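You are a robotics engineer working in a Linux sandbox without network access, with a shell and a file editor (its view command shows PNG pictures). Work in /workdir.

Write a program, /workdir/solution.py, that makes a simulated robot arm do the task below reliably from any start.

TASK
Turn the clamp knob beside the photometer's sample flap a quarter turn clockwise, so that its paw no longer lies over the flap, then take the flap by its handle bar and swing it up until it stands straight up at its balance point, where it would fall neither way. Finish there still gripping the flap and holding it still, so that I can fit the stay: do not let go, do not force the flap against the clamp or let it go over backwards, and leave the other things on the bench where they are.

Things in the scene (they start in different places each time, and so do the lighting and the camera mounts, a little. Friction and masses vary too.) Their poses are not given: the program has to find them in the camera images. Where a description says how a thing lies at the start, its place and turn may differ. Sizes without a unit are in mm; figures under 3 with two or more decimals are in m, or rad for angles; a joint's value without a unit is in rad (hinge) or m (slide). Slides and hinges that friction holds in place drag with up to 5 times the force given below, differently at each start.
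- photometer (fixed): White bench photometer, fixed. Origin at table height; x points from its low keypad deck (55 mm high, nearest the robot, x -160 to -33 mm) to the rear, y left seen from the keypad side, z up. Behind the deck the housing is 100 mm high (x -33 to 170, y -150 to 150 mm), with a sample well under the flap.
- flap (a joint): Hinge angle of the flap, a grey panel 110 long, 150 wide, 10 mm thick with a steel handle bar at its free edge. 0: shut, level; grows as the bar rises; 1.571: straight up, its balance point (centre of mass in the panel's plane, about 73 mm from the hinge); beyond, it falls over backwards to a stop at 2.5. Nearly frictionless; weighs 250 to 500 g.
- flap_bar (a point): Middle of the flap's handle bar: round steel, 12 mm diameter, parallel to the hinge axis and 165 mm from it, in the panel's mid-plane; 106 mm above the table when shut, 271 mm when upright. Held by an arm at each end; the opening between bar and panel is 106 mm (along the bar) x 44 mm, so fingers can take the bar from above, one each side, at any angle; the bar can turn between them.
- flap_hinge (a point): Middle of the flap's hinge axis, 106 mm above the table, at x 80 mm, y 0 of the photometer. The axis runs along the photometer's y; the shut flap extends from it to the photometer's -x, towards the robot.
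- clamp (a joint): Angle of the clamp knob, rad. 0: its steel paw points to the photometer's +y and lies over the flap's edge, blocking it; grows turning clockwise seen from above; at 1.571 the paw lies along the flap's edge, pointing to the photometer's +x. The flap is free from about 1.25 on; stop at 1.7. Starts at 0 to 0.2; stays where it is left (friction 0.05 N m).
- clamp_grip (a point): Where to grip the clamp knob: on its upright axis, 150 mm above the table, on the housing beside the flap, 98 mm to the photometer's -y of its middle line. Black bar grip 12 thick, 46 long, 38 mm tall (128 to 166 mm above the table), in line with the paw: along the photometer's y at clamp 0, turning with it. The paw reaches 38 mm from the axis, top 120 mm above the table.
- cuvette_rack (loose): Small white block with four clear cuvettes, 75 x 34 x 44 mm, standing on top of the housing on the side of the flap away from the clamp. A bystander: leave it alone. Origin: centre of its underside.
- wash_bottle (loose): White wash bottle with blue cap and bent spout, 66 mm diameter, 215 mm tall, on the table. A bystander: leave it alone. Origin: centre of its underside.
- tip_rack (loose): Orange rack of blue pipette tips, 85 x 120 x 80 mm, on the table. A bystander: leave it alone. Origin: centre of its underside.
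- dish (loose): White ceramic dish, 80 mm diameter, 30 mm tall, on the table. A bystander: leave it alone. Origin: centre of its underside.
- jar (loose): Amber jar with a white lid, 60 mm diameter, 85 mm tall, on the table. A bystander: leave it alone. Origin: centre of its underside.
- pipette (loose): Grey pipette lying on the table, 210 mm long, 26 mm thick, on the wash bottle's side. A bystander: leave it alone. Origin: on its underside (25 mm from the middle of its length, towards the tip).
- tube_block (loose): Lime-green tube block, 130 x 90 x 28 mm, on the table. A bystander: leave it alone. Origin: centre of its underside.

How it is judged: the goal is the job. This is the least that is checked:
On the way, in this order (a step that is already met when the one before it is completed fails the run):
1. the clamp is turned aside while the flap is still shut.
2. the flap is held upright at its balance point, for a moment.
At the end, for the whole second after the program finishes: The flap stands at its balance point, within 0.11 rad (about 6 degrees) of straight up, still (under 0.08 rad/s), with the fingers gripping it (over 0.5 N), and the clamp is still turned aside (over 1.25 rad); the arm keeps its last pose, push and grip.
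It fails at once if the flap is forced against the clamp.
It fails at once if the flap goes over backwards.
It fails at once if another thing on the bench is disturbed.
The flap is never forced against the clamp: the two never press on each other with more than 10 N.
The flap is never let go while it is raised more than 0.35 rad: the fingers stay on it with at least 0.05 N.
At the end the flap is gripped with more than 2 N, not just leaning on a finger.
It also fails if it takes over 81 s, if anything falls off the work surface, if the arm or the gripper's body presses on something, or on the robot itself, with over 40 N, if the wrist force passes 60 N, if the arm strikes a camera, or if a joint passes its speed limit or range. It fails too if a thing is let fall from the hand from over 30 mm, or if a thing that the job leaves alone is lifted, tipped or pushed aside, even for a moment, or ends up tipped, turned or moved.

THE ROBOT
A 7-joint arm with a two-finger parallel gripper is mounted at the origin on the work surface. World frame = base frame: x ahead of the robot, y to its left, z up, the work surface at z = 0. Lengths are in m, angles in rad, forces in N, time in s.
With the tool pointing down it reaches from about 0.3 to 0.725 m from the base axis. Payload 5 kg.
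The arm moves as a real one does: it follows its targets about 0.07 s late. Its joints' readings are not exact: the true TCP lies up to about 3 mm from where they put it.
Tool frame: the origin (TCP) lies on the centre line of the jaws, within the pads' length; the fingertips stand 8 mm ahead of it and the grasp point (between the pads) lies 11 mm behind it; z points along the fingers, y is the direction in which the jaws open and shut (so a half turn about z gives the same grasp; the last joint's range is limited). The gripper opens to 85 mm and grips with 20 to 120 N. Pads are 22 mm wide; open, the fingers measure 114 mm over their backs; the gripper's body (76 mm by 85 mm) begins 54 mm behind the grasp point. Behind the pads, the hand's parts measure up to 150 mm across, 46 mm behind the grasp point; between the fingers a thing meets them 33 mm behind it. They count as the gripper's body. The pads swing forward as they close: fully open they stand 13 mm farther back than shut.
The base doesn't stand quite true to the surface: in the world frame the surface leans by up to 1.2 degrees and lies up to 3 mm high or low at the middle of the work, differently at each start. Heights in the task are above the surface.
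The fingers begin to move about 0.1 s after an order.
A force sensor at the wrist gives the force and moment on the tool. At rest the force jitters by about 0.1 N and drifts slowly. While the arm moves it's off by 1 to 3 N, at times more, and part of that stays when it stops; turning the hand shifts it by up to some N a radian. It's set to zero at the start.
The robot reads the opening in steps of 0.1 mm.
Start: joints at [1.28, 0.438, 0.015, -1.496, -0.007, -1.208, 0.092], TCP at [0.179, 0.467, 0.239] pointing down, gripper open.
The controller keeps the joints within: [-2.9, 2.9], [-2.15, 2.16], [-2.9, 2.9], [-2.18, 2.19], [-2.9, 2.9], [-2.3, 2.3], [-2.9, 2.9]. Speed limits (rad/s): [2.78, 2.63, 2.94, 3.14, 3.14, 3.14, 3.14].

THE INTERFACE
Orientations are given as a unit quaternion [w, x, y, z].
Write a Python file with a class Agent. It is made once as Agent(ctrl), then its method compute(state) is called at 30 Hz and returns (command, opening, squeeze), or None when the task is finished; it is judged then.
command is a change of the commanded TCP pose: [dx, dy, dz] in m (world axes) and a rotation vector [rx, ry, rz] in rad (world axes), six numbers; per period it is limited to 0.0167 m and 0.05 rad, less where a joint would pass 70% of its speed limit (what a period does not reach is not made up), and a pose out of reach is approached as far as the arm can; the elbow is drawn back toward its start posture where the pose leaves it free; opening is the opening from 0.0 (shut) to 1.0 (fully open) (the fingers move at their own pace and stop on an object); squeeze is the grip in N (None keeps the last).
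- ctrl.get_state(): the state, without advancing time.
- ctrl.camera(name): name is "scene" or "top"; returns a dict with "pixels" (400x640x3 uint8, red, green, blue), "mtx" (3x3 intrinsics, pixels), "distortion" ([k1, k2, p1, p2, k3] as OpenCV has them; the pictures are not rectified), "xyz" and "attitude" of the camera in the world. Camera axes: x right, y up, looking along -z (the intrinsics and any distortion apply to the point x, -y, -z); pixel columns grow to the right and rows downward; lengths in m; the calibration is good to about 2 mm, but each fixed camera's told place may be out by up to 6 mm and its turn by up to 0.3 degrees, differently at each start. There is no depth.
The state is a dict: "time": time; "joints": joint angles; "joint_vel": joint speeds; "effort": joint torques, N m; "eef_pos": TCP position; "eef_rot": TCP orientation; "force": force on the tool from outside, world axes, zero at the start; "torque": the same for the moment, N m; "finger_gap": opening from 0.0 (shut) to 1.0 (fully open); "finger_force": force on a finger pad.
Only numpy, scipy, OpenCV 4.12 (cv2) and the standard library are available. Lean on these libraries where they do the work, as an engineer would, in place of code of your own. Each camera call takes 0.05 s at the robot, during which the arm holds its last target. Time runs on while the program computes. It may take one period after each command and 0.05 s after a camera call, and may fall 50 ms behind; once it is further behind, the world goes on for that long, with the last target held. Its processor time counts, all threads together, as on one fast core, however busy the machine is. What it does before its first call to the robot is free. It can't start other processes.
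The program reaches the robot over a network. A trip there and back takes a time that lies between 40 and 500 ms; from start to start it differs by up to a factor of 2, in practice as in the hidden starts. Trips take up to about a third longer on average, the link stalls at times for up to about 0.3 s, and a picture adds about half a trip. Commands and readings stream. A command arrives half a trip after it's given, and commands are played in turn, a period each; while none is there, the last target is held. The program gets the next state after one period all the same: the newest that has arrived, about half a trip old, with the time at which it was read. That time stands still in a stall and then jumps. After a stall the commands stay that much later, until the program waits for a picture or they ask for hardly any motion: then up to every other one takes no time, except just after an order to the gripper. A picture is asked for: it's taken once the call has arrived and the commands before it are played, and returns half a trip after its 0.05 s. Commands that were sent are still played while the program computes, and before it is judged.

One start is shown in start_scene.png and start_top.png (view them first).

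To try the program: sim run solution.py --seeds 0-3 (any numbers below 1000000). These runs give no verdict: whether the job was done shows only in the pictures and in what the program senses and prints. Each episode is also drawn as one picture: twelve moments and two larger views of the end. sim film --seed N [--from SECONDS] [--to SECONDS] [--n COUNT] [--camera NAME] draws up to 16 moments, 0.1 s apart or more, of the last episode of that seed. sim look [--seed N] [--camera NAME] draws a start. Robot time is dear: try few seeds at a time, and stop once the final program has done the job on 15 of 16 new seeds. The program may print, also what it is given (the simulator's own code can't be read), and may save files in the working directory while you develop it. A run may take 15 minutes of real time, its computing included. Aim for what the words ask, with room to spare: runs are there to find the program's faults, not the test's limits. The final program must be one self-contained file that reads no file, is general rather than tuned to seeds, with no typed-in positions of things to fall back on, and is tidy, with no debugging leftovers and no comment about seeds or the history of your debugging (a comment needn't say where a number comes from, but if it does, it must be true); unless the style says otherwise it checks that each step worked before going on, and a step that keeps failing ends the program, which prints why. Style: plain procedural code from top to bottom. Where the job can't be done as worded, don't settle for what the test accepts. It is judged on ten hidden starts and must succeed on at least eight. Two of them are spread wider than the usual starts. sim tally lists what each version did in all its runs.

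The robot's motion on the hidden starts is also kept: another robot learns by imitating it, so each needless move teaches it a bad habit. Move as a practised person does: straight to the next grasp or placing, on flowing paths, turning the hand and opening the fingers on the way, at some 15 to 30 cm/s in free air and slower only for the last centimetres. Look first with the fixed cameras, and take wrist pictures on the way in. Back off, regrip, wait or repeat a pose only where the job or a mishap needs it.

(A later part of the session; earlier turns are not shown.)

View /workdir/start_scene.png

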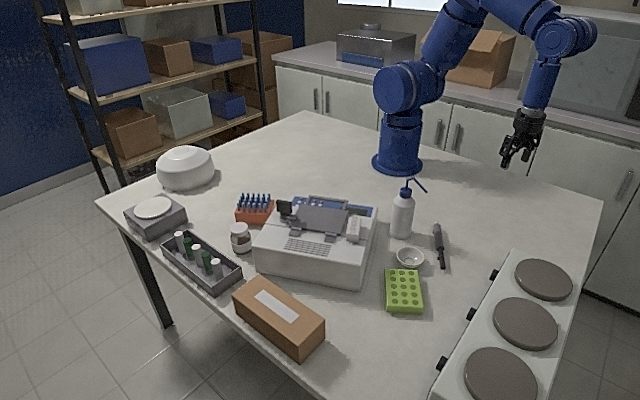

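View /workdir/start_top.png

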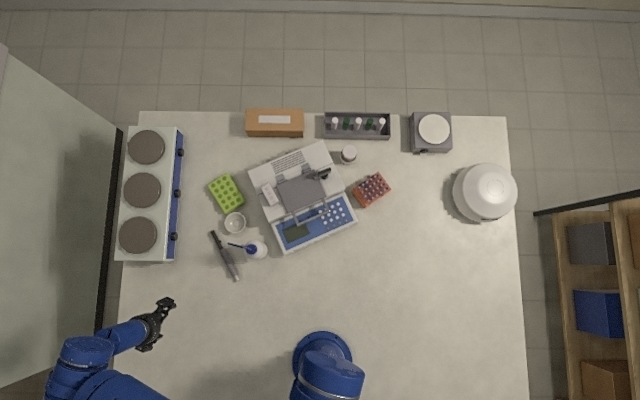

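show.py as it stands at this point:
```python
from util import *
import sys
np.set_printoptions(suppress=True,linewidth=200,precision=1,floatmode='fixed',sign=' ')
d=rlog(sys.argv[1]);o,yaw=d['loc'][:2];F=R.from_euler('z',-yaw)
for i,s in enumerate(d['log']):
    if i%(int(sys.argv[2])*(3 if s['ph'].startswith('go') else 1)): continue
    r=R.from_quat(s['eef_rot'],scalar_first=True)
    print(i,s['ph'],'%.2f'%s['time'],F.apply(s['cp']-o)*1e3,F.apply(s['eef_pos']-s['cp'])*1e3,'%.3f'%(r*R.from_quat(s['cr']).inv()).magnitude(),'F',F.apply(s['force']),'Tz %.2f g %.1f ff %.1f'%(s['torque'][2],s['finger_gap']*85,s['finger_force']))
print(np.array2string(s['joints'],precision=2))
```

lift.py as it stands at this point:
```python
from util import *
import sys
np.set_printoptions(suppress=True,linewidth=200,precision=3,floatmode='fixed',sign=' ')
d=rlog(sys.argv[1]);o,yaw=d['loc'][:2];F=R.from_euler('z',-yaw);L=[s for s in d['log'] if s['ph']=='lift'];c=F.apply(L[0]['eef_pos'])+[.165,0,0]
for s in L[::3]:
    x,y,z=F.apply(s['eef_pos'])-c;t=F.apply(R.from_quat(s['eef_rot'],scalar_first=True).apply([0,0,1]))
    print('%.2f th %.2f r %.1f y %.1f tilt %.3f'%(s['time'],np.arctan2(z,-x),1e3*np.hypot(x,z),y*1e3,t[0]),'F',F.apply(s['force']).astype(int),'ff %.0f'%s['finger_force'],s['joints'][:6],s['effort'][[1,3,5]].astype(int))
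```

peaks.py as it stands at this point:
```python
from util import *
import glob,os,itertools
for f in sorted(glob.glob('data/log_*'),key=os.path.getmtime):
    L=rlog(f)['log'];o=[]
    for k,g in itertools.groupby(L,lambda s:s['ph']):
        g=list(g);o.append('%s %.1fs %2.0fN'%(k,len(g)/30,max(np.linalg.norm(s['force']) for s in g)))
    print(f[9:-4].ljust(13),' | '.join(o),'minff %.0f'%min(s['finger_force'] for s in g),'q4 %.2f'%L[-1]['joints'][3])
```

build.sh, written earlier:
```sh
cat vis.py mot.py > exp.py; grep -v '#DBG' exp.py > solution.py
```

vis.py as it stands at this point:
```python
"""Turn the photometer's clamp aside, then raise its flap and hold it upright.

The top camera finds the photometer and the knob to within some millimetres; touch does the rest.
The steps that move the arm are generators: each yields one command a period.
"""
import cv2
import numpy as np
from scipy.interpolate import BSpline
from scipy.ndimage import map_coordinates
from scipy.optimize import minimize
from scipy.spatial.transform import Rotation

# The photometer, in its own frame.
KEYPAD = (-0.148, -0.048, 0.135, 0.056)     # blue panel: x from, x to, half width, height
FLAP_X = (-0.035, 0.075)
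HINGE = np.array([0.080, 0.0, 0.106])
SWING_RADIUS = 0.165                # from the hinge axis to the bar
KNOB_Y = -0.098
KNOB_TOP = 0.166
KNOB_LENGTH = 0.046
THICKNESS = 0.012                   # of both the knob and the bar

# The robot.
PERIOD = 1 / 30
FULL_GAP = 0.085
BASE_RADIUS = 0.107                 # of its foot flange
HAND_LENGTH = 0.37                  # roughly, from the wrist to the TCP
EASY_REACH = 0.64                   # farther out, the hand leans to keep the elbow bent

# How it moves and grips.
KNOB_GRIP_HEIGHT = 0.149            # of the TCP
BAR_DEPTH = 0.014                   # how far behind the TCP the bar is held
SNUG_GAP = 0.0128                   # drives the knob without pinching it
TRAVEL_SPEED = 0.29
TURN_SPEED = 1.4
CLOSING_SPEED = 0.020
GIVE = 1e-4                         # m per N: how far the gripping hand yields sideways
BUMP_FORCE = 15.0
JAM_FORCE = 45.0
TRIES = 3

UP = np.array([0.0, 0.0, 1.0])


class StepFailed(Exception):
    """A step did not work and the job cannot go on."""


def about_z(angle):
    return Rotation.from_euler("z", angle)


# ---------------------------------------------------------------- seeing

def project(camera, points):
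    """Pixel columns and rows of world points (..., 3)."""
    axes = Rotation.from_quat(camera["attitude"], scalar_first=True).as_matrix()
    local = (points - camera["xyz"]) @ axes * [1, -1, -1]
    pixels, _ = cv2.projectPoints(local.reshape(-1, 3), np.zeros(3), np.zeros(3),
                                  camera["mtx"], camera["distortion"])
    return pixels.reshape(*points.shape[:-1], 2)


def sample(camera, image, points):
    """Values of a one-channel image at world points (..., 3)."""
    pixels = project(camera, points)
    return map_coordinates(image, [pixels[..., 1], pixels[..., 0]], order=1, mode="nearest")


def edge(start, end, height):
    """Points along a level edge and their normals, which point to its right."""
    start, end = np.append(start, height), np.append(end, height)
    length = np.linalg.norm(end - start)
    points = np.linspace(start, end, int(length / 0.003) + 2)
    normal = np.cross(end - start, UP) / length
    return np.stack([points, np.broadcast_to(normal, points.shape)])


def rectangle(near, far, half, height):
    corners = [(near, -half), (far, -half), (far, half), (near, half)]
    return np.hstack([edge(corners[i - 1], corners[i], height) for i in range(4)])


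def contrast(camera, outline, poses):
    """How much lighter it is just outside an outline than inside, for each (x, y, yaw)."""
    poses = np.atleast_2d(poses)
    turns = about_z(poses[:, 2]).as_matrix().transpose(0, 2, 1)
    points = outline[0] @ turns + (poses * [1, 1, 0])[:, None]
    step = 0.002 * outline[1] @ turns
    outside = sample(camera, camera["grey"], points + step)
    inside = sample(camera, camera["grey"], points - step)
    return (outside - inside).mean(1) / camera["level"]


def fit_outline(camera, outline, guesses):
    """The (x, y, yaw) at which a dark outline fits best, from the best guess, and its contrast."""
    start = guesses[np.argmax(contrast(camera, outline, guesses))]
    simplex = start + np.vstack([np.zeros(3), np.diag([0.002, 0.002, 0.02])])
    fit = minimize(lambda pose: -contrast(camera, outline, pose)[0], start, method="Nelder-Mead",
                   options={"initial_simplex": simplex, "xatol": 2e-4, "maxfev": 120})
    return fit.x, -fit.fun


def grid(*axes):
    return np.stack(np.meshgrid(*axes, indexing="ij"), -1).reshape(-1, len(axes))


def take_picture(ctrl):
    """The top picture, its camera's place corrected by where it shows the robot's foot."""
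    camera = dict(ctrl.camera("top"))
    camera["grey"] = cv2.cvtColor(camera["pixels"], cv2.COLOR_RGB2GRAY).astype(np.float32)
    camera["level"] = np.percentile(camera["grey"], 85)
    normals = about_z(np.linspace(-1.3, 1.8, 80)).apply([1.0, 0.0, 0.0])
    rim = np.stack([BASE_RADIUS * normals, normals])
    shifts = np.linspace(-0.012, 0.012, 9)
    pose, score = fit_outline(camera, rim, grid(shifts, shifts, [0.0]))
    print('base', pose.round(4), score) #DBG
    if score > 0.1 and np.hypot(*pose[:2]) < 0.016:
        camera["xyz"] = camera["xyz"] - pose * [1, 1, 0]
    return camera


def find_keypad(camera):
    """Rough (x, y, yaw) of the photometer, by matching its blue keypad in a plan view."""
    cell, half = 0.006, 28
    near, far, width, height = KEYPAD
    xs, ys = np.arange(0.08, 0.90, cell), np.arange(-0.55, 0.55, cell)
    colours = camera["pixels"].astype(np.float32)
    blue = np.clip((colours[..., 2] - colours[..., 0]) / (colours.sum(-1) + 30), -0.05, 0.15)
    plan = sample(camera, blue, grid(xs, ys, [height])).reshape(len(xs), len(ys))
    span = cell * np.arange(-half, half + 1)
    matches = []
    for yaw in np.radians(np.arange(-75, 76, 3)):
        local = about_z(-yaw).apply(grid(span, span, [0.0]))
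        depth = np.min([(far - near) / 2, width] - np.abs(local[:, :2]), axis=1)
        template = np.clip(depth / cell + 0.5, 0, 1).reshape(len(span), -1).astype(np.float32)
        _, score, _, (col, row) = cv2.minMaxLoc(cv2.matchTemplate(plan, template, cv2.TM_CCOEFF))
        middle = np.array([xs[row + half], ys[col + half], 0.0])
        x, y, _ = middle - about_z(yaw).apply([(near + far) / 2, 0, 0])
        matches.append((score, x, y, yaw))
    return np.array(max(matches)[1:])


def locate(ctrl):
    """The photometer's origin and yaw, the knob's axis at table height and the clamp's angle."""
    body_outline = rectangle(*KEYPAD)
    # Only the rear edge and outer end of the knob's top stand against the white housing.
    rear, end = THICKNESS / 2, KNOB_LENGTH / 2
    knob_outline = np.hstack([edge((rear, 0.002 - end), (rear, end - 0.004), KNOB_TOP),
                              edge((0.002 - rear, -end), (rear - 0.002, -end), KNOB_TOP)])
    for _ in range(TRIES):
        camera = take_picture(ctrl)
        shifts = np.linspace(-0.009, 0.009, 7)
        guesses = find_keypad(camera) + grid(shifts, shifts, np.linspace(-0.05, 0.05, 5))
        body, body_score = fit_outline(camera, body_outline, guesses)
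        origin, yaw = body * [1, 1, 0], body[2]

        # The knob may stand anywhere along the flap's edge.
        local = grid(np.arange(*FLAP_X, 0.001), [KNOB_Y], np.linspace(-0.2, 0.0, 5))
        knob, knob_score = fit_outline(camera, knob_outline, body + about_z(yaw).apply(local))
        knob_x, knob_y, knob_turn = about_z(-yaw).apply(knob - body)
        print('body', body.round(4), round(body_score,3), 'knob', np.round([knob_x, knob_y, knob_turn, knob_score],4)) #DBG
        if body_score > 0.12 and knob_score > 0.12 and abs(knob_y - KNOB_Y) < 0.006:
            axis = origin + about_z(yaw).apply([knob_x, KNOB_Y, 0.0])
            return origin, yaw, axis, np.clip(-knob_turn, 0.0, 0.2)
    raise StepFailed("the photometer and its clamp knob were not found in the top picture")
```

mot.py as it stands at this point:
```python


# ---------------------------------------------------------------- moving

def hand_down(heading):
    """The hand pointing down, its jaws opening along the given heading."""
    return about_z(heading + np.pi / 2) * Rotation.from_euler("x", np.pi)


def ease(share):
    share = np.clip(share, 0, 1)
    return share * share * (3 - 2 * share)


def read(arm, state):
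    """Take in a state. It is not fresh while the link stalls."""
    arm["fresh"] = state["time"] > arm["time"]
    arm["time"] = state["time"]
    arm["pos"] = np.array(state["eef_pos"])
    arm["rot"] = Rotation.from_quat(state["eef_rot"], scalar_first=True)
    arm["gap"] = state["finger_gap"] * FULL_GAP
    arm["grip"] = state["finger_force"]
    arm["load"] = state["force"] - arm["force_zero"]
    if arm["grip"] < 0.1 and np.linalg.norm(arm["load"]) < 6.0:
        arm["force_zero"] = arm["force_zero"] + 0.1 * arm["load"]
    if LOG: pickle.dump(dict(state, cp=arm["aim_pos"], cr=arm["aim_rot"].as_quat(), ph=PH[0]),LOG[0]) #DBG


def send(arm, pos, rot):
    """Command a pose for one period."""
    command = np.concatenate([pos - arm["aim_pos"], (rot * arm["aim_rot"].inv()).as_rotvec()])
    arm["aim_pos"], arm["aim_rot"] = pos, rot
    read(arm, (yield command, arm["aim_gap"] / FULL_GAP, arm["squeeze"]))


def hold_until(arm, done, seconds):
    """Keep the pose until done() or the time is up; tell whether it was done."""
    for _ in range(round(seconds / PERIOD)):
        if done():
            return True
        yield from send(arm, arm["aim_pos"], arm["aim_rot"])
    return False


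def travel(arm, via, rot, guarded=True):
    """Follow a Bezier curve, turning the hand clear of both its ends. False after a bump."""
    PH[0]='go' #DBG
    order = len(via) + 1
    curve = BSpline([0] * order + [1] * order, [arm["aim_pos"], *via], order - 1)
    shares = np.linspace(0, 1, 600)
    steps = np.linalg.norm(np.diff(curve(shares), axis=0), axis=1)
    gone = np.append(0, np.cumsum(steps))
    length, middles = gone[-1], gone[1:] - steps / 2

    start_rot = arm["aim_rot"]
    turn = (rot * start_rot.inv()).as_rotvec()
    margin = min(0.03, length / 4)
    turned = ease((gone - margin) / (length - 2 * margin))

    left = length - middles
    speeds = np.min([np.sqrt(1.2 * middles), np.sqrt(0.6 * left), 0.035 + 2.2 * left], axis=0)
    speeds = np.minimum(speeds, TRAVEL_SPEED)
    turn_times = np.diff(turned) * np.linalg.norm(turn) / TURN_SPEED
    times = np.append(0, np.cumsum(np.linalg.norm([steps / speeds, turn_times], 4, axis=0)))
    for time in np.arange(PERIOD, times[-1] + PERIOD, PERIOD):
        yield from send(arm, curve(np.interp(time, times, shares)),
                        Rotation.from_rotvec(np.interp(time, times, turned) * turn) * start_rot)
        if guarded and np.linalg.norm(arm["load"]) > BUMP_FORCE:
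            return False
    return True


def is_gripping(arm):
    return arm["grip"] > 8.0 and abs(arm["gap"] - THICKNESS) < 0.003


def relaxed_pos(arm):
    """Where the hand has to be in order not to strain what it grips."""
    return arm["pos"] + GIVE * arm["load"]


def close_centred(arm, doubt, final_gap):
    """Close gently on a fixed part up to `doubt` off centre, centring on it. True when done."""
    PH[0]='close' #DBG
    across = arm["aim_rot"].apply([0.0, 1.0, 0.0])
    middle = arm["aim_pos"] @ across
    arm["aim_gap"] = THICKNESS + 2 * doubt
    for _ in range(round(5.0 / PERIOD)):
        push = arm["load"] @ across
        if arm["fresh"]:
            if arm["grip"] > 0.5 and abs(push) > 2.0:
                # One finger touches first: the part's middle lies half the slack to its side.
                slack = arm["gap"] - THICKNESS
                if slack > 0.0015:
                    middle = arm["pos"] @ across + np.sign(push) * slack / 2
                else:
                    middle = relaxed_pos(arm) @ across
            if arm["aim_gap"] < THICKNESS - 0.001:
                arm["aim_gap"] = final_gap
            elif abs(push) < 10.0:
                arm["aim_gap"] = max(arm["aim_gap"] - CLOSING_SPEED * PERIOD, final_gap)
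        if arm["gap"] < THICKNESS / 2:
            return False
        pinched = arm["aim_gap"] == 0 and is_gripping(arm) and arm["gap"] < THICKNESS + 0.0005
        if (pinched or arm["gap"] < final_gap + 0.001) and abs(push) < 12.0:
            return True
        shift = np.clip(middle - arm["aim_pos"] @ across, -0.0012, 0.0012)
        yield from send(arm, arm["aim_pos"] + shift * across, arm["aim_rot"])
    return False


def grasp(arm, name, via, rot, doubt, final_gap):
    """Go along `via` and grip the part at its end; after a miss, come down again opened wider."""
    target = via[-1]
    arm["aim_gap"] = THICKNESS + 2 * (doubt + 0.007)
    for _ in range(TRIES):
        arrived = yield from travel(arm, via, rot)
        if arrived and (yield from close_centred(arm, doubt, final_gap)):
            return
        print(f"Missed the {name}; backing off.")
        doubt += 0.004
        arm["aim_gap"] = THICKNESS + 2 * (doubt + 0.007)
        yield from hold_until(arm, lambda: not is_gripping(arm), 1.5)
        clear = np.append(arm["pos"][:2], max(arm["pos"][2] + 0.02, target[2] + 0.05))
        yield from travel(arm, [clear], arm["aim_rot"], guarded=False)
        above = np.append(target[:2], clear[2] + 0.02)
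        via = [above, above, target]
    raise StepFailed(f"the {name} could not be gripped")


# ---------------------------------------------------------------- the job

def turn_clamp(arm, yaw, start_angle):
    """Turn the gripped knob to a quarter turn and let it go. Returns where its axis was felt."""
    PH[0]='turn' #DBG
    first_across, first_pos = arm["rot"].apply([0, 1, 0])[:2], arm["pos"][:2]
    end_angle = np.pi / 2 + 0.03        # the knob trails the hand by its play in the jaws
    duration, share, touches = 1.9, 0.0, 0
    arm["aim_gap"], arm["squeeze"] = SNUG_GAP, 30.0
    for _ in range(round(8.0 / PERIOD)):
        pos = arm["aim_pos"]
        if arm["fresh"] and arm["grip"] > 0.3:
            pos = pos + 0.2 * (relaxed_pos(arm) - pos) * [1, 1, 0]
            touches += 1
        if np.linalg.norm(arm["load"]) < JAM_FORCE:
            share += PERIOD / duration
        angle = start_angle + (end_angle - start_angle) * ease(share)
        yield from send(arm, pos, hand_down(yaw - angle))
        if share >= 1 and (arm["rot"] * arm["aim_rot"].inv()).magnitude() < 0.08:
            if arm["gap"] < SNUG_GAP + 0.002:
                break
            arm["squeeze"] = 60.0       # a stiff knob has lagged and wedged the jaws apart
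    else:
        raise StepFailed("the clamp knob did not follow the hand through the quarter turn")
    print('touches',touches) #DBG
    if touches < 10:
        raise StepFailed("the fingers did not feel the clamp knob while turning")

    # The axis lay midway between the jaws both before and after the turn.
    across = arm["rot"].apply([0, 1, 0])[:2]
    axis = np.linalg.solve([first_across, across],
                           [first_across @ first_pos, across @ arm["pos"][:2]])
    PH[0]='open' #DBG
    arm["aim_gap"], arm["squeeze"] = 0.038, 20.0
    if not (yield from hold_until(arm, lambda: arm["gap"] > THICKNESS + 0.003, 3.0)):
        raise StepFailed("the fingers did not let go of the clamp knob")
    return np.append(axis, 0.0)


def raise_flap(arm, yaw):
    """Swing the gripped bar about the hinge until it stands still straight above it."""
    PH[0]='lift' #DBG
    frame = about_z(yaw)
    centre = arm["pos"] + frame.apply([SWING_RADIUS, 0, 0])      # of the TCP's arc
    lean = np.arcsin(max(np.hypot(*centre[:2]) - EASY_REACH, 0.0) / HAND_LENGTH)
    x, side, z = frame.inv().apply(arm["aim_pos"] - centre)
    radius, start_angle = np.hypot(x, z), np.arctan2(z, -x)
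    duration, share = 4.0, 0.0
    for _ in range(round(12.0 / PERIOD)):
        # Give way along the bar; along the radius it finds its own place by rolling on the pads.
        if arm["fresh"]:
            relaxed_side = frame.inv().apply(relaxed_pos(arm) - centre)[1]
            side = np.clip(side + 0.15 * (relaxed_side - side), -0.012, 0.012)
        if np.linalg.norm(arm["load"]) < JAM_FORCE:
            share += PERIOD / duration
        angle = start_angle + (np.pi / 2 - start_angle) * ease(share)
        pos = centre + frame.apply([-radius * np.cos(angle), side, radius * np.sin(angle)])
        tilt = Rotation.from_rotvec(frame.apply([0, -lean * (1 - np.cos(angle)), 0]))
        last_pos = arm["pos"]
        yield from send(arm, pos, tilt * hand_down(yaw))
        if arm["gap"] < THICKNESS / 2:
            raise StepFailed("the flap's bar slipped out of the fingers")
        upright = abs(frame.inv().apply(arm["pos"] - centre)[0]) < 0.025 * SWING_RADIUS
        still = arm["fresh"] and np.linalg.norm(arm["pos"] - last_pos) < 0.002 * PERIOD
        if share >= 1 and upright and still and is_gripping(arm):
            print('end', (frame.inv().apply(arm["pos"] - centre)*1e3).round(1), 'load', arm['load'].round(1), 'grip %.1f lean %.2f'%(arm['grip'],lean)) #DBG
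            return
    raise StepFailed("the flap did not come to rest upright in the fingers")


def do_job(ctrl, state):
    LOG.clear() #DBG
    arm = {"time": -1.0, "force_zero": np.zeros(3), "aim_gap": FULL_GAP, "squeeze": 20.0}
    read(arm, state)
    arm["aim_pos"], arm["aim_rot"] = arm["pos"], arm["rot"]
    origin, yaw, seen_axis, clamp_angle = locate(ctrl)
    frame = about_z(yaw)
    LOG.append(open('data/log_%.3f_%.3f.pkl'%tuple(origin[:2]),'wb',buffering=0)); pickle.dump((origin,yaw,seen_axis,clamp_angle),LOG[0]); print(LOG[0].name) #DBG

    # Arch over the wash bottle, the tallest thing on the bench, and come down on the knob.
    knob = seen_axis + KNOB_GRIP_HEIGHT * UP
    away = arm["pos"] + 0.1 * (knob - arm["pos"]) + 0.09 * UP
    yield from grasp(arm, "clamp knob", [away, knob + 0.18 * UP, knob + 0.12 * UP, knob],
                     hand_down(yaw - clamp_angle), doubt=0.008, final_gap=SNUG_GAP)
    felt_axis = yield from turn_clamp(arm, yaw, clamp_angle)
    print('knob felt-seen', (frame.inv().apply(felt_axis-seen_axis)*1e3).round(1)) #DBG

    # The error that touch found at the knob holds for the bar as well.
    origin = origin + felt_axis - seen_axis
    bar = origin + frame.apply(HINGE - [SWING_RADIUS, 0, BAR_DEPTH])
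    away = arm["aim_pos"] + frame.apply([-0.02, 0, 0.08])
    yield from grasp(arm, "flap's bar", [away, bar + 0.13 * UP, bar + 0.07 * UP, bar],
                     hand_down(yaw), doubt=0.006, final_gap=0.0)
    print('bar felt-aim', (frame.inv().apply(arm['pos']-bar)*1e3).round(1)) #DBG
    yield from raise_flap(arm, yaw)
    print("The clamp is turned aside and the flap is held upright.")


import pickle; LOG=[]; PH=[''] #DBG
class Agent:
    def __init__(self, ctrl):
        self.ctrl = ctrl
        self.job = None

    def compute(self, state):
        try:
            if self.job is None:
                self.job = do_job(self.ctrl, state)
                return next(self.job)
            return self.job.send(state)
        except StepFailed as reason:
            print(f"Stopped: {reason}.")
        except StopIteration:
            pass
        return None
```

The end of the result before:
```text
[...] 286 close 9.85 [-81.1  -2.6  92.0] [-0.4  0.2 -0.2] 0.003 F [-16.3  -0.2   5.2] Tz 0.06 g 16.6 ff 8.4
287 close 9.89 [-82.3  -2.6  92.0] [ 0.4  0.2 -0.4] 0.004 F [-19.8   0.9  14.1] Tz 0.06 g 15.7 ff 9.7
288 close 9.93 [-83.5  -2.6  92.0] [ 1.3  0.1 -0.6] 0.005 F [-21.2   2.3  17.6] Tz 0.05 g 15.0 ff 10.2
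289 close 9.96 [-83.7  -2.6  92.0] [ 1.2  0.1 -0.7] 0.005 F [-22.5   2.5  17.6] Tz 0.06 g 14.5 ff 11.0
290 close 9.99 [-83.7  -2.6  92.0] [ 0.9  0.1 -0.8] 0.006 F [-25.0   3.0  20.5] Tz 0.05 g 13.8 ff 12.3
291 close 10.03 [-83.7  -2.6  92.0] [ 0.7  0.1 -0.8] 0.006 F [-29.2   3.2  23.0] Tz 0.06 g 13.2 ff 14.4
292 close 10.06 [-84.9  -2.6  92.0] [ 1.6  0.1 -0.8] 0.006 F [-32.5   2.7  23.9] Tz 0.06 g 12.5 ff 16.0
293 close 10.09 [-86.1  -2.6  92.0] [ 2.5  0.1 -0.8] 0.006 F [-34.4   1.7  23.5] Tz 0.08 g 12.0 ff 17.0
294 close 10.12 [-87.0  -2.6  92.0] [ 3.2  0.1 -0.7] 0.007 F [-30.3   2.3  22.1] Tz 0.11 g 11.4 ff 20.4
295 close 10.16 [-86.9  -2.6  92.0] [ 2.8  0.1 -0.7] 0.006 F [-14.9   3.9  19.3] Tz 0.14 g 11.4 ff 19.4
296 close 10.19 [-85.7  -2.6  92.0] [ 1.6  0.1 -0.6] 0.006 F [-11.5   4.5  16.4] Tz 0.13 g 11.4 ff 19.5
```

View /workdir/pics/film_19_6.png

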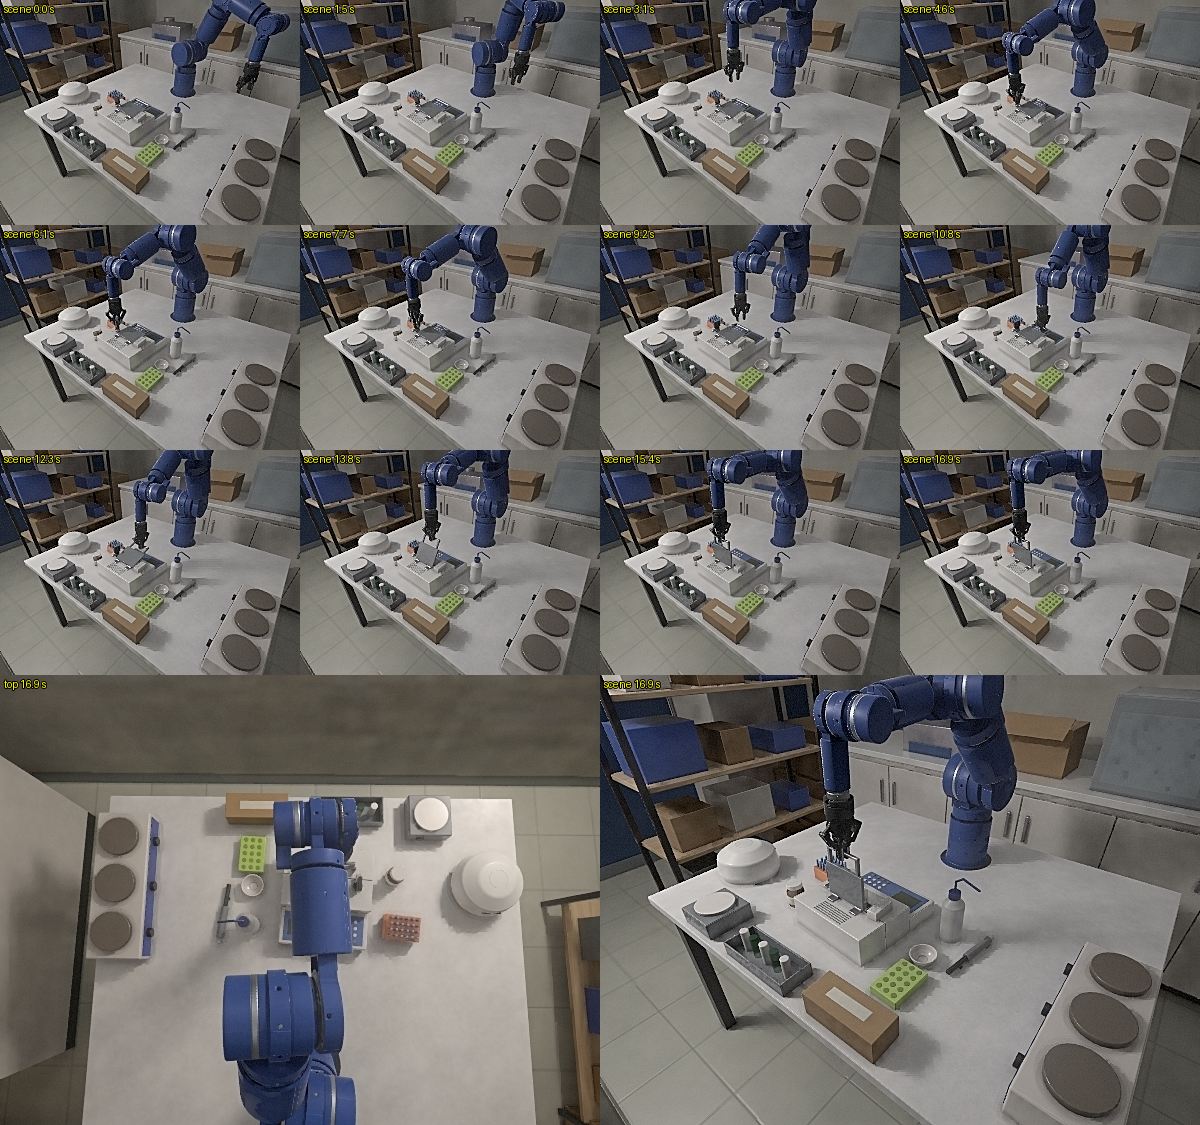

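```bash
cd /workdir; sed -n '/^def raise_flap/,/^def do_job/p' mot.py; for f in 0.508 0.582; do python3 show.py data/log_$f* 6 | grep lift; done; python3 lift.py data/log_0.505* | cut -c1-75; python3 lift.py data/log_0.582* | cut -c1-75
```

```text
def raise_flap(arm, yaw):
    """Swing the gripped bar about the hinge until it stands still straight above it."""
    PH[0]='lift' #DBG
    frame = about_z(yaw)
    centre = arm["pos"] + frame.apply([SWING_RADIUS, 0, 0])      # of the TCP's arc
    lean = np.arcsin(max(np.hypot(*centre[:2]) - EASY_REACH, 0.0) / HAND_LENGTH)
    x, side, z = frame.inv().apply(arm["aim_pos"] - centre)
    radius, start_angle = np.hypot(x, z), np.arctan2(z, -x)
    duration, share = 4.0, 0.0
    for _ in range(round(12.0 / PERIOD)):
        # Give way along the bar; along the radius it finds its own place by rolling on the pads.
        if arm["fresh"]:
            relaxed_side = frame.inv().apply(relaxed_pos(arm) - centre)[1]
            side = np.clip(side + 0.15 * (relaxed_side - side), -0.012, 0.012)
        if np.linalg.norm(arm["load"]) < JAM_FORCE:
            share += PERIOD / duration
        angle = start_angle + (np.pi / 2 - start_angle) * ease(share)
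        pos = centre + frame.apply([-radius * np.cos(angle), side, radius * np.sin(angle)])
        tilt = Rotation.from_rotvec(frame.apply([0, -lean * (1 - np.cos(angle)), 0]))
        last_pos = arm["pos"]
        yield from send(arm, pos, tilt * hand_down(yaw))
        if arm["gap"] < THICKNESS / 2:
            raise StepFailed("the flap's bar slipped out of the fingers")
        upright = abs(frame.inv().apply(arm["pos"] - centre)[0]) < 0.025 * SWING_RADIUS
        still = arm["fresh"] and np.linalg.norm(arm["pos"] - last_pos) < 0.002 * PERIOD
        if share >= 1 and upright and still and is_gripping(arm):
            print('end', (frame.inv().apply(arm["pos"] - centre)*1e3).round(1), 'load', arm['load'].round(1), 'grip %.1f lean %.2f'%(arm['grip'],lean)) #DBG
            return
    raise StepFailed("the flap did not come to rest upright in the fingers")


def do_job(ctrl, state):
324 lift 11.17 [-84.0   2.6  92.1] [ 0.6  0.1  0.1] 0.001 F [-3.6  2.5  7.3] Tz 0.18 g 11.4 ff 20.8
330 lift 11.38 [-84.0   2.9  94.6] [ 0.7 -0.1 -2.4] 0.001 F [-8.3  2.7  6.3] Tz 0.20 g 11.4 ff 20.8
336 lift 11.57 [-83.8   3.0 100.5] [ 0.4 -0.3 -8.4] 0.001 F [-3.1  2.2  6.1] Tz 0.19 g 11.4 ff 20.7
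342 lift 11.78 [-83.1   2.9 109.5] [ -0.2  -0.1 -16.7] 0.002 F [-4.9  0.4 -2.6] Tz 0.18 g 11.4 ff 20.2
348 lift 11.97 [-81.4   2.8 121.0] [ -2.0   0.1 -25.6] 0.003 F [ 4.3 -5.1 -3.0] Tz 0.20 g 11.4 ff 20.0
354 lift 12.18 [-78.4   2.6 134.7] [ -4.5   0.3 -30.5] 0.003 F [ 3.2 -3.6 -3.1] Tz 0.21 g 11.4 ff 20.0
360 lift 12.37 [-73.6   2.6 149.8] [ -8.1   0.3 -34.6] 0.002 F [ 3.9 -4.6 -3.6] Tz 0.22 g 11.4 ff 19.9
366 lift 12.57 [-66.7   2.6 165.7] [-12.1   0.3 -36.2] 0.002 F [ 5.0 -2.2 -5.6] Tz 0.19 g 11.4 ff 19.9
372 lift 12.78 [-57.7   2.7 181.7] [-16.7   0.2 -37.4] 0.003 F [ 8.2 -3.1 -5.7] Tz 0.15 g 11.4 ff 19.9
378 lift 12.97 [-46.4   2.7 197.2] [-21.3   0.1 -37.1] 0.004 F [13.4  2.6 -9.1] Tz 0.18 g 11.4 ff 20.1
384 lift 13.18 [-33.2   3.3 211.5] [-25.4  -0.8 -35.2] 0.007 F [ 26.1  15.7 -20.0] Tz 0.30 g 11.4 ff 21.5
390 lift 13.38 [-18.4   3.8 224.1] [-28.6  -0.8 -32.1] 0.012 F [ 30.3   5.1 -28.1] Tz 0.24 g 11.4 ff 22.4
396 lift 13.57 [-10.6   3.4 229.7] [-21.8  -0.2 -20.8] 0.021 F [ 35.2  -1.9 -40.9] Tz 0.19 g 11.4 ff 22.3
402 lift 13.77 [ -5.3   3.3 233.1] [-15.5   0.3  -9.1] 0.019 F [ 23.9  -3.2 -34.4] Tz 0.19 g 11.4 ff 19.4
408 lift 13.97 [  10.7    3.2  241.8] [-19.3   0.5  -8.4] 0.015 F [ 14.9  -6.5 -24.8] Tz 0.21 g 11.3 ff 19.5
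414 lift 14.18 [  26.5    3.2  248.3] [-29.4   0.7 -10.3] 0.012 F [ 19.6  -6.2 -36.6] Tz 0.20 g 11.3 ff 19.5
420 lift 14.38 [  41.4    3.2  252.8] [-27.1   1.0  -5.4] 0.011 F [  8.5  -9.8 -23.5] Tz 0.23 g 11.3 ff 19.8
426 lift 14.57 [  54.7    3.3  255.6] [-25.9   0.9  -2.0] 0.008 F [  5.1  -7.8 -17.8] Tz 0.25 g 11.3 ff 20.0
432 lift 14.77 [  65.9    3.4  257.0] [-23.3   0.8   0.9] 0.007 F [  1.6  -7.0 -12.1] Tz 0.25 g 11.3 ff 20.3
438 lift 14.97 [  74.4    3.5  257.6] [-18.3   0.7   3.5] 0.007 F [-0.3 -5.5 -5.7] Tz 0.24 g 11.3 ff 20.6
444 lift 15.18 [  79.8    3.6  257.8] [-12.8   0.6   5.0] 0.007 F [-1.2 -5.7 -1.7] Tz 0.23 g 11.3 ff 20.9
450 lift 15.38 [  81.7    3.7  257.8] [-6.5  0.6  5.7] 0.007 F [-1.3 -6.0  3.3] Tz 0.23 g 11.3 ff 21.1
456 lift 15.57 [  81.7    3.7  257.8] [-1.5  0.6  5.8] 0.008 F [-1.1 -6.2  2.7] Tz 0.21 g 11.3 ff 21.1
462 lift 15.78 [  81.7    3.7  257.8] [-0.1  0.6  5.8] 0.008 F [-1.0 -6.0  3.2] Tz 0.21 g 11.3 ff 21.1
306 lift 10.57 [-85.1   0.8  92.2] [ 0.9  0.1 -0.3] 0.003 F [-14.3   5.6   9.1] Tz 0.14 g 11.3 ff 20.3
312 lift 10.77 [-85.0   1.1  95.3] [ 0.7 -0.2 -3.3] 0.002 F [ 2.0  1.5  4.1] Tz 0.14 g 11.3 ff 19.6
318 lift 10.97 [-84.8   1.0 101.8] [ 0.4  0.1 -9.5] 0.001 F [ 9.1 -4.5 -1.9] Tz 0.12 g 11.3 ff 19.5
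324 lift 11.16 [-83.9   0.9 111.2] [ -0.5   0.2 -17.8] 0.002 F [ 4.0 -3.1 -3.0] Tz 0.12 g 11.3 ff 19.7
330 lift 11.37 [-82.1   0.8 123.2] [ -2.2   0.3 -21.1] 0.003 F [ 3.4 -3.2 -3.0] Tz 0.14 g 11.3 ff 19.7
336 lift 11.56 [-78.8   0.8 137.1] [ -4.6   0.3 -22.7] 0.002 F [ 0.7 -1.8 -3.2] Tz 0.18 g 11.3 ff 19.6
342 lift 11.77 [-73.6   0.9 152.4] [ -7.7   0.2 -24.4] 0.003 F [-1.6 -1.5 -3.3] Tz 0.18 g 11.3 ff 19.5
348 lift 11.96 [-66.4   1.0 168.4] [-11.7   0.1 -26.5] 0.005 F [-4.0  1.0 -2.4] Tz 0.17 g 11.3 ff 19.5
354 lift 12.17 [-56.9   1.3 184.3] [-15.9  -0.4 -26.1] 0.006 F [-3.4  9.2 -1.4] Tz 0.12 g 11.3 ff 19.4
360 lift 12.37 [-45.2   1.9 199.7] [-20.4  -1.4 -25.3] 0.008 F [-0.6 17.5 -3.2] Tz 0.16 g 11.3 ff 19.8
366 lift 12.57 [-31.7   1.8 213.7] [-24.7  -1.0 -23.4] 0.012 F [-8.6  6.9  2.6] Tz 0.17 g 11.3 ff 20.5
372 lift 12.77 [-16.7   1.7 226.0] [-27.1  -0.7 -18.4] 0.010 F [-7.6  6.0  2.6] Tz 0.21 g 11.3 ff 20.4
378 lift 12.97 [ -0.9   1.6 236.2] [-26.1  -0.6 -10.8] 0.008 F [ 1.6  5.5 -3.7] Tz 0.20 g 11.3 ff 19.4
384 lift 13.17 [  15.2    1.6  244.2] [-28.0  -0.7  -7.4] 0.006 F [-5.9  8.1  4.1] Tz 0.21 g 11.3 ff 19.9
390 lift 13.36 [  30.8    1.7  250.0] [-28.1  -0.8  -3.5] 0.006 F [-4.5  7.4  4.7] Tz 0.28 g 11.3 ff 19.8
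396 lift 13.57 [  45.2    1.6  253.9] [-25.6  -0.7   0.2] 0.006 F [-3.8  5.7 -0.2] Tz 0.26 g 11.3 ff 19.6
402 lift 13.77 [  57.9    1.4  256.1] [-22.9  -0.6   3.2] 0.006 F [-4.2  4.7  3.1] Tz 0.24 g 11.3 ff 19.7
408 lift 13.96 [  68.2    1.2  257.3] [-19.8  -0.6   5.3] 0.006 F [-2.4  5.2  0.2] Tz 0.24 g 11.3 ff 19.5
414 lift 14.17 [  75.7    1.2  257.7] [-14.7  -0.6   6.9] 0.007 F [-2.0  5.2  1.1] Tz 0.25 g 11.3 ff 19.6
420 lift 14.37 [  80.0    1.1  257.7] [-9.3 -0.6  7.4] 0.008 F [-1.5  5.5  3.6] Tz 0.27 g 11.3 ff 19.9
426 lift 14.57 [  80.9    1.1  257.7] [-3.1 -0.6  7.3] 0.009 F [-1.4  5.3 10.5] Tz 0.28 g 11.3 ff 20.7
432 lift 14.77 [  80.9    1.0  257.7] [ 0.3 -0.6  7.2] 0.010 F [-1.4  5.7  9.3] Tz 0.28 g 11.3 ff 20.6
10.43 th 0.00 r 165.0 y 0.0 tilt -0.001 F [-10   0  12] ff 21 [ 0.348  0.51
10.53 th 0.00 r 165.0 y 0.0 tilt -0.001 F [-12   0   9] ff 20 [ 0.350  0.51
10.63 th 0.00 r 165.1 y 0.1 tilt -0.001 F [-6 -1  7] ff 20 [ 0.353  0.512  
10.73 th 0.00 r 165.1 y 0.1 tilt 0.000 F [ 4 -2 -2] ff 19 [ 0.357  0.512 -0
10.83 th 0.00 r 165.2 y 0.0 tilt 0.001 F [10 -1 -2] ff 20 [ 0.360  0.512 -0
10.93 th 0.01 r 165.1 y 0.1 tilt 0.002 F [ 4 -4 -2] ff 20 [ 0.362  0.512 -0
11.03 th 0.01 r 165.2 y 0.1 tilt 0.002 F [ 5 -2 -2] ff 20 [ 0.364  0.512 -0
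11.13 th 0.02 r 165.2 y 0.0 tilt -0.000 F [ 5 -2 -3] ff 20 [ 0.366  0.511 -
11.23 th 0.04 r 165.2 y -0.0 tilt -0.001 F [ 5 -3 -3] ff 20 [ 0.368  0.506 
11.33 th 0.07 r 165.2 y -0.1 tilt -0.001 F [ 5 -3 -3] ff 20 [ 0.369  0.499 
11.43 th 0.10 r 165.2 y -0.2 tilt -0.001 F [ 3 -3 -3] ff 20 [ 0.370  0.491 
11.53 th 0.13 r 165.1 y -0.3 tilt -0.001 F [ 3 -4 -3] ff 20 [ 0.371  0.482 
11.63 th 0.17 r 165.1 y -0.4 tilt -0.002 F [ 3 -3 -3] ff 20 [ 0.371  0.474 
11.73 th 0.21 r 165.2 y -0.4 tilt -0.002 F [ 3 -6 -4] ff 20 [ 0.371  0.465 
11.83 th 0.26 r 165.2 y -0.4 tilt -0.002 F [  4 -12  -4] ff 20 [ 0.371  0.4
11.93 th 0.31 r 165.2 y -0.2 tilt -0.002 F [  9 -21  -6] ff 20 [ 0.371  0.4
12.03 th 0.36 r 165.2 y -0.0 tilt -0.002 F [  9 -23  -6] ff 20 [ 0.370  0.4
12.13 th 0.41 r 165.1 y -0.0 tilt -0.003 F [  6 -14  -5] ff 20 [ 0.366  0.4
12.23 th 0.46 r 165.2 y -0.3 tilt -0.003 F [ 0 -5 -2] ff 20 [ 0.362  0.432 
12.33 th 0.52 r 165.3 y -0.8 tilt -0.004 F [-3  8 -1] ff 21 [ 0.356  0.429 
12.43 th 0.58 r 165.5 y -0.8 tilt -0.003 F [-3  2  0] ff 21 [ 0.349  0.426 
12.53 th 0.64 r 165.7 y -0.9 tilt -0.003 F [-1  0 -2] ff 21 [ 0.341  0.425 
12.63 th 0.71 r 166.0 y -1.0 tilt -0.001 F [-1 -3 -2] ff 20 [ 0.330  0.425 
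12.73 th 0.78 r 166.5 y -0.9 tilt 0.004 F [ 5 -7 -9] ff 20 [ 0.321  0.425 -
12.83 th 0.86 r 167.0 y -1.0 tilt 0.013 F [ 15  -8 -20] ff 19 [ 0.311  0.42
12.93 th 0.92 r 167.5 y -1.1 tilt 0.015 F [ 16  -8 -23] ff 19 [ 0.301  0.43
13.03 th 0.98 r 167.8 y -1.2 tilt 0.013 F [ 11  -7 -20] ff 20 [ 0.291  0.44
13.13 th 1.03 r 168.1 y -1.3 tilt 0.011 F [  8  -5 -19] ff 19 [ 0.280  0.45
13.23 th 1.08 r 168.5 y -1.4 tilt 0.010 F [  7  -4 -18] ff 19 [ 0.270  0.46
13.33 th 1.14 r 168.8 y -1.5 tilt 0.010 F [  5  -3 -16] ff 19 [ 0.259  0.47
13.43 th 1.19 r 169.2 y -1.5 tilt 0.009 F [  3  -3 -12] ff 20 [ 0.249  0.48
13.53 th 1.24 r 169.5 y -1.6 tilt 0.009 F [ 1 -4 -9] ff 20 [ 0.240  0.502  
13.63 th 1.28 r 169.8 y -1.6 tilt 0.008 F [ 0 -3 -7] ff 20 [ 0.230  0.516  
13.73 th 1.33 r 170.0 y -1.7 tilt 0.008 F [ 0 -3 -1] ff 20 [ 0.222  0.530  
13.83 th 1.37 r 169.8 y -1.6 tilt 0.006 F [-3 -3 10] ff 21 [ 0.213  0.544  
13.93 th 1.41 r 169.5 y -1.6 tilt 0.006 F [-3 -4 16] ff 22 [ 0.205  0.559  
14.03 th 1.45 r 169.4 y -1.6 tilt 0.006 F [-2 -2 11] ff 22 [ 0.198  0.571  
14.13 th 1.48 r 169.3 y -1.6 tilt 0.006 F [-2 -2  9] ff 21 [ 0.192  0.583  
14.23 th 1.51 r 169.1 y -1.6 tilt 0.006 F [-1 -2  8] ff 21 [ 0.187  0.593  
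14.33 th 1.53 r 169.0 y -1.6 tilt 0.005 F [-1 -2  7] ff 21 [ 0.182  0.602  
14.43 th 1.55 r 168.9 y -1.6 tilt 0.005 F [ 0 -3  6] ff 21 [ 0.179  0.609  
14.53 th 1.57 r 168.9 y -1.6 tilt 0.005 F [-1 -3  6] ff 21 [ 0.176  0.615  
14.63 th 1.57 r 168.8 y -1.6 tilt 0.005 F [ 0 -3  6] ff 21 [ 0.174  0.618  
14.73 th 1.58 r 168.8 y -1.6 tilt 0.005 F [-1 -3  6] ff 21 [ 0.173  0.620  
10.53 th 0.00 r 165.0 y 0.0 tilt -0.002 F [-11   5  11] ff 20 [-0.061  0.61
10.63 th 0.00 r 165.0 y 0.0 tilt -0.002 F [-13   5   9] ff 20 [-0.058  0.61
10.73 th 0.00 r 165.1 y 0.1 tilt -0.002 F [-3  2  6] ff 20 [-0.056  0.613  
10.83 th 0.00 r 165.1 y 0.1 tilt -0.001 F [ 1  1  2] ff 19 [-0.053  0.613  
10.93 th 0.00 r 165.2 y 0.2 tilt 0.000 F [ 6 -2 -1] ff 19 [-0.051  0.613  0
11.03 th 0.00 r 165.1 y 0.2 tilt 0.001 F [ 0 -2 -2] ff 19 [-0.048  0.613  0
11.13 th 0.01 r 165.2 y 0.2 tilt 0.001 F [ 3 -2 -2] ff 20 [-0.046  0.613  0
11.23 th 0.02 r 165.3 y 0.2 tilt -0.001 F [ 1 -3 -2] ff 20 [-0.045  0.611  
11.33 th 0.05 r 165.4 y 0.3 tilt -0.002 F [ 2 -3 -2] ff 20 [-0.043  0.604  
11.43 th 0.08 r 165.5 y 0.2 tilt -0.001 F [ 2 -2 -3] ff 20 [-0.042  0.596  
11.53 th 0.13 r 165.7 y 0.3 tilt -0.000 F [ 0 -1 -2] ff 20 [-0.040  0.586  
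11.63 th 0.17 r 165.9 y 0.3 tilt 0.000 F [ 0 -2 -3] ff 20 [-0.039  0.578  0
11.73 th 0.21 r 166.1 y 0.3 tilt 0.000 F [ 0 -1 -3] ff 19 [-0.038  0.571  0
11.83 th 0.25 r 166.3 y 0.3 tilt 0.000 F [-2 -1 -2] ff 20 [-0.036  0.564  0
11.93 th 0.29 r 166.5 y 0.3 tilt 0.000 F [-3  0 -1] ff 19 [-0.035  0.557  0
12.03 th 0.34 r 166.9 y 0.2 tilt 0.001 F [-4  2 -1] ff 20 [-0.033  0.550  0
12.13 th 0.39 r 167.2 y 0.1 tilt 0.001 F [-3  7 -1] ff 19 [-0.032  0.544  0
12.23 th 0.44 r 167.6 y -0.0 tilt 0.002 F [-2 13 -2] ff 20 [-0.030  0.540  
12.33 th 0.49 r 168.0 y -0.3 tilt 0.004 F [ 0 18 -4] ff 20 [-0.028  0.536  
12.43 th 0.55 r 168.4 y -0.2 tilt 0.004 F [-4 11 -1] ff 20 [-0.027  0.534  
12.53 th 0.60 r 168.8 y -0.1 tilt 0.006 F [-7  8  2] ff 20 [-0.026  0.533  
12.63 th 0.66 r 169.3 y 0.1 tilt 0.007 F [-9  4  4] ff 21 [-0.026  0.533  0
12.73 th 0.73 r 169.9 y 0.0 tilt 0.012 F [-7  6  3] ff 21 [-0.025  0.533  0
12.83 th 0.80 r 170.6 y 0.1 tilt 0.019 F [-3  5  0] ff 20 [-0.024  0.533  0
12.93 th 0.87 r 171.4 y 0.1 tilt 0.027 F [ 1  6 -4] ff 19 [-0.023  0.535  0
13.03 th 0.93 r 172.0 y 0.1 tilt 0.029 F [-1  5 -1] ff 19 [-0.023  0.542  0
13.13 th 0.98 r 172.5 y 0.1 tilt 0.029 F [-4  7  3] ff 20 [-0.022  0.551  0
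13.23 th 1.03 r 173.0 y 0.1 tilt 0.031 F [-8  8  6] ff 20 [-0.022  0.561  0
13.33 th 1.09 r 173.3 y 0.0 tilt 0.034 F [-5  7  5] ff 20 [-0.021  0.572  0
13.43 th 1.14 r 173.2 y 0.0 tilt 0.037 F [-2  5  0] ff 20 [-0.020  0.585  0
13.53 th 1.19 r 173.4 y -0.0 tilt 0.039 F [-3  5  2] ff 20 [-0.020  0.596  
13.63 th 1.24 r 173.5 y -0.1 tilt 0.041 F [-3  5  2] ff 20 [-0.019  0.611  
13.73 th 1.29 r 173.6 y -0.1 tilt 0.043 F [-2  4  0] ff 20 [-0.018  0.625  
13.83 th 1.33 r 173.7 y -0.2 tilt 0.045 F [-1  4  0] ff 19 [-0.017  0.638  
13.93 th 1.37 r 173.8 y -0.2 tilt 0.047 F [-2  5  2] ff 20 [-0.016  0.652  
14.03 th 1.41 r 173.8 y -0.2 tilt 0.049 F [-2  5  0] ff 20 [-0.015  0.665  
14.13 th 1.45 r 173.8 y -0.3 tilt 0.051 F [-2  5  0] ff 20 [-0.014  0.678  
14.23 th 1.48 r 173.8 y -0.3 tilt 0.052 F [-1  5  2] ff 20 [-0.013  0.690  
14.32 th 1.50 r 173.7 y -0.3 tilt 0.053 F [-1  4  0] ff 20 [-0.012  0.699  
14.43 th 1.53 r 173.4 y -0.4 tilt 0.054 F [-1  5  4] ff 20 [-0.011  0.710  
14.53 th 1.55 r 173.3 y -0.4 tilt 0.055 F [-1  6  9] ff 21 [-0.011  0.718  
14.62 th 1.56 r 173.2 y -0.4 tilt 0.056 F [-1  4  8] ff 21 [-0.010  0.723  
14.73 th 1.57 r 173.1 y -0.4 tilt 0.056 F [-1  5  9] ff 21 [-0.010  0.727  
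14.83 th 1.57 r 173.1 y -0.4 tilt 0.056 F [-1  5  9] ff 21 [-0.010  0.728
```

```bash
cd /workdir; python3 - <<'E'
s=open('vis.py').read()
s=s.replace("BAR_DEPTH = 0.014","BAR_DEPTH = 0.016").replace("CLOSING_SPEED = 0.020","CLOSING_SPEED = 0.014")
s=s.replace("BUMP_FORCE","GIVE_RATE = 1.4e-4                  # m/s per N: how fast it yields while raising the flap\nHINGE_PUSH = 5.0                    # N, on the bar towards the hinge\nBUMP_FORCE")
s=s.replace("KNOB_LENGTH = 0.046\n","KNOB_LENGTH = 0.046\nKNOB_EDGE = 0.0045                  # from its axis to where its top's edge shows in a picture\n").replace("rear, end = THICKNESS / 2,","rear, end = KNOB_EDGE,").replace("edge((0.002 - rear, -end), (rear - 0.002, -end)","edge((-rear, -end), (rear - 0.002, -end)")
open('vis.py','w').write(s)
s=open('mot.py').read()
a=s.index("        # Give way along the bar"); b=s.index("        if np.linalg.norm(arm[\"load\"]) < JAM_FORCE",a)
s=s[:a]+'''        # The bar rolls on the pad that carries more load. Pulled, it rolls up the far pad and
        # wedges; so give way along the bar and the radius, keeping a light push on the hinge.
        if arm["fresh"]:
            x, y, z = frame.inv().apply(arm["load"])
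            push = z * np.sin(angle) - x * np.cos(angle)
            radius += GIVE_RATE * PERIOD * (push - HINGE_PUSH) * np.cos(angle)
            radius = np.clip(radius, SWING_RADIUS - 0.008, SWING_RADIUS + 0.005)
            side = np.clip(side + GIVE_RATE * PERIOD * y, -0.012, 0.012)
'''+s[b:]
s=s.replace("duration, share = 4.0, 0.0","duration, share, angle = 4.0, 0.0, start_angle")
s=s.replace("holds for the bar as well.","is only partly shared by the bar.").replace("origin + felt_axis - seen_axis","origin + (felt_axis - seen_axis) / 2").replace("doubt=0.008","doubt=0.007").replace("doubt=0.006","doubt=0.005").replace("(doubt + 0.007)","(doubt + 0.008)")
open('mot.py','w').write(s)
E
sh build.sh; rm data/log_*; sim run exp.py --seeds 4-9 | grep -v 'drawn\|base'; python3 peaks.py
```

```text
seed 4: ran (17.52 s, 0.12 s of it while the program computed)
  peaks (forces smoothed over 0.04 s; joint_speed as a share of its limit): {'wrist_N': 36.15, 'joint_speed': 0.38}
  printed:
    body [0.5084 0.0537 0.4284] 0.284 knob [ 0.0013 -0.0978 -0.1958  0.4276]
    data/log_0.508_0.054.pkl
    touches 63
    knob felt-seen [0.9 2.5 0. ]
    bar felt-aim [1.3 0.1 0.1]
    end [  0.8   0.5 165. ] load [-0.6 -1.5  9.4] grip 21.4 lean 0.00
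    The clamp is turned aside and the flap is held upright.
seed 5: ran (16.62 s, 0.12 s of it while the program computed)
  peaks (forces smoothed over 0.04 s; joint_speed as a share of its limit): {'wrist_N': 28.35, 'joint_speed': 0.36}
  printed:
    body [ 0.5046  0.1043 -0.0665] 0.274 knob [-0.0017 -0.1004 -0.0956  0.3738]
    data/log_0.505_0.104.pkl
    touches 60
    knob felt-seen [0.8 1.  0. ]
    bar felt-aim [0.4 0.4 0.4]
    end [  1.1  -1.6 167.7] load [-1.3 -0.4  7.8] grip 20.7 lean 0.00
    The clamp is turned aside and the flap is held upright.
seed 6: ran (17.17 s, 0.12 s of it while the program computed)
  peaks (forces smoothed over 0.04 s; joint_speed as a share of its limit): {'wrist_N': 51.57, 'joint_speed': 0.37}
  printed:
    body [ 0.5602 -0.0482 -0.0705] 0.219 knob [ 0.0459 -0.0984 -0.0398  0.3789]
    data/log_0.560_-0.048.pkl
    touches 52
    knob felt-seen [-0.7 -2.7  0. ]
    bar felt-aim [-0.4  0.3  0.2]
    end [  0.7  -0.3 164.6] load [-1.  -0.9 11.9] grip 22.2 lean 0.00
    The clamp is turned aside and the flap is held upright.
seed 7: ran (16.42 s, 0.12 s of it while the program computed)
  peaks (forces smoothed over 0.04 s; joint_speed as a share of its limit): {'wrist_N': 24.0, 'joint_speed': 0.37}
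  printed:
    body [0.5969 0.0746 0.1336] 0.254 knob [ 0.0072 -0.1003 -0.111   0.4559]
    data/log_0.597_0.075.pkl
    touches 53
    knob felt-seen [ 3.5 -2.6  0. ]
    bar felt-aim [-0.7  0.3  0. ]
    end [-1.000e-01 -2.300e+00  1.729e+02] load [-0.6 -5.3  0.6] grip 20.6 lean 0.12
    The clamp is turned aside and the flap is held upright.
seed 8: ran (17.83 s, 0.07 s of it while the program computed)
  peaks (forces smoothed over 0.04 s; joint_speed as a share of its limit): {'wrist_N': 20.58, 'joint_speed': 0.39}
  printed:
    body [ 0.5505 -0.172  -0.0367] 0.259 knob [ 0.0448 -0.0958 -0.0539  0.4691]
    data/log_0.551_-0.172.pkl
    touches 63
    knob felt-seen [0.5 1.9 0. ]
    bar felt-aim [1.  0.4 0.6]
    end [  2.2   0.5 170. ] load [-0.5 -1.3 18.3] grip 21.8 lean 0.04
    The clamp is turned aside and the flap is held upright.
seed 9: ran (16.98 s, 0.08 s of it while the program computed)
  peaks (forces smoothed over 0.04 s; joint_speed as a share of its limit): {'wrist_N': 53.74, 'joint_speed': 0.37}
  printed:
    body [ 0.5013 -0.1122 -0.078 ] 0.269 knob [ 0.0325 -0.0958 -0.1872  0.4868]
    data/log_0.501_-0.112.pkl
    touches 46
    knob felt-seen [0.6 2.9 0. ]
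    bar felt-aim [0.9 0.2 0.1]
    end [  0.2   2.7 163.1] load [-1.2  4.1  5.2] grip 21.4 lean 0.00
    The clamp is turned aside and the flap is held upright.
6 run
0.505_0.104   go 3.1s  3N | close 1.3s  4N | turn 2.0s 20N | open 0.4s 13N | go 2.2s  3N | close 1.1s  3N | lift 4.4s 30N minff 19 q4 -1.13
0.597_0.075   go 3.4s  3N | close 1.2s 12N | turn 1.9s  9N | open 0.3s  5N | go 2.2s  3N | close 1.0s 14N | lift 4.5s 25N minff 19 q4 -0.91
0.508_0.054   go 3.3s  3N | close 1.6s  2N | turn 2.1s 24N | open 0.5s 18N | go 2.2s  3N | close 1.3s 16N | lift 4.5s 38N minff 19 q4 -1.15
0.560_-0.048  go 3.7s  3N | close 1.2s 14N | turn 2.0s 20N | open 0.4s  9N | go 2.3s  2N | close 1.1s 11N | lift 4.6s 57N minff 19 q4 -0.93
0.501_-0.112  go 3.8s  3N | close 1.2s  1N | turn 1.9s 24N | open 0.4s 17N | go 2.2s  3N | close 1.1s  9N | lift 4.6s 55N minff 19 q4 -1.14
0.551_-0.172  go 4.1s  4N | close 1.4s  3N | turn 2.1s 15N | open 0.5s 13N | go 2.3s  3N | close 1.2s  6N | lift 4.5s 21N minff 19 q4 -0.91
```

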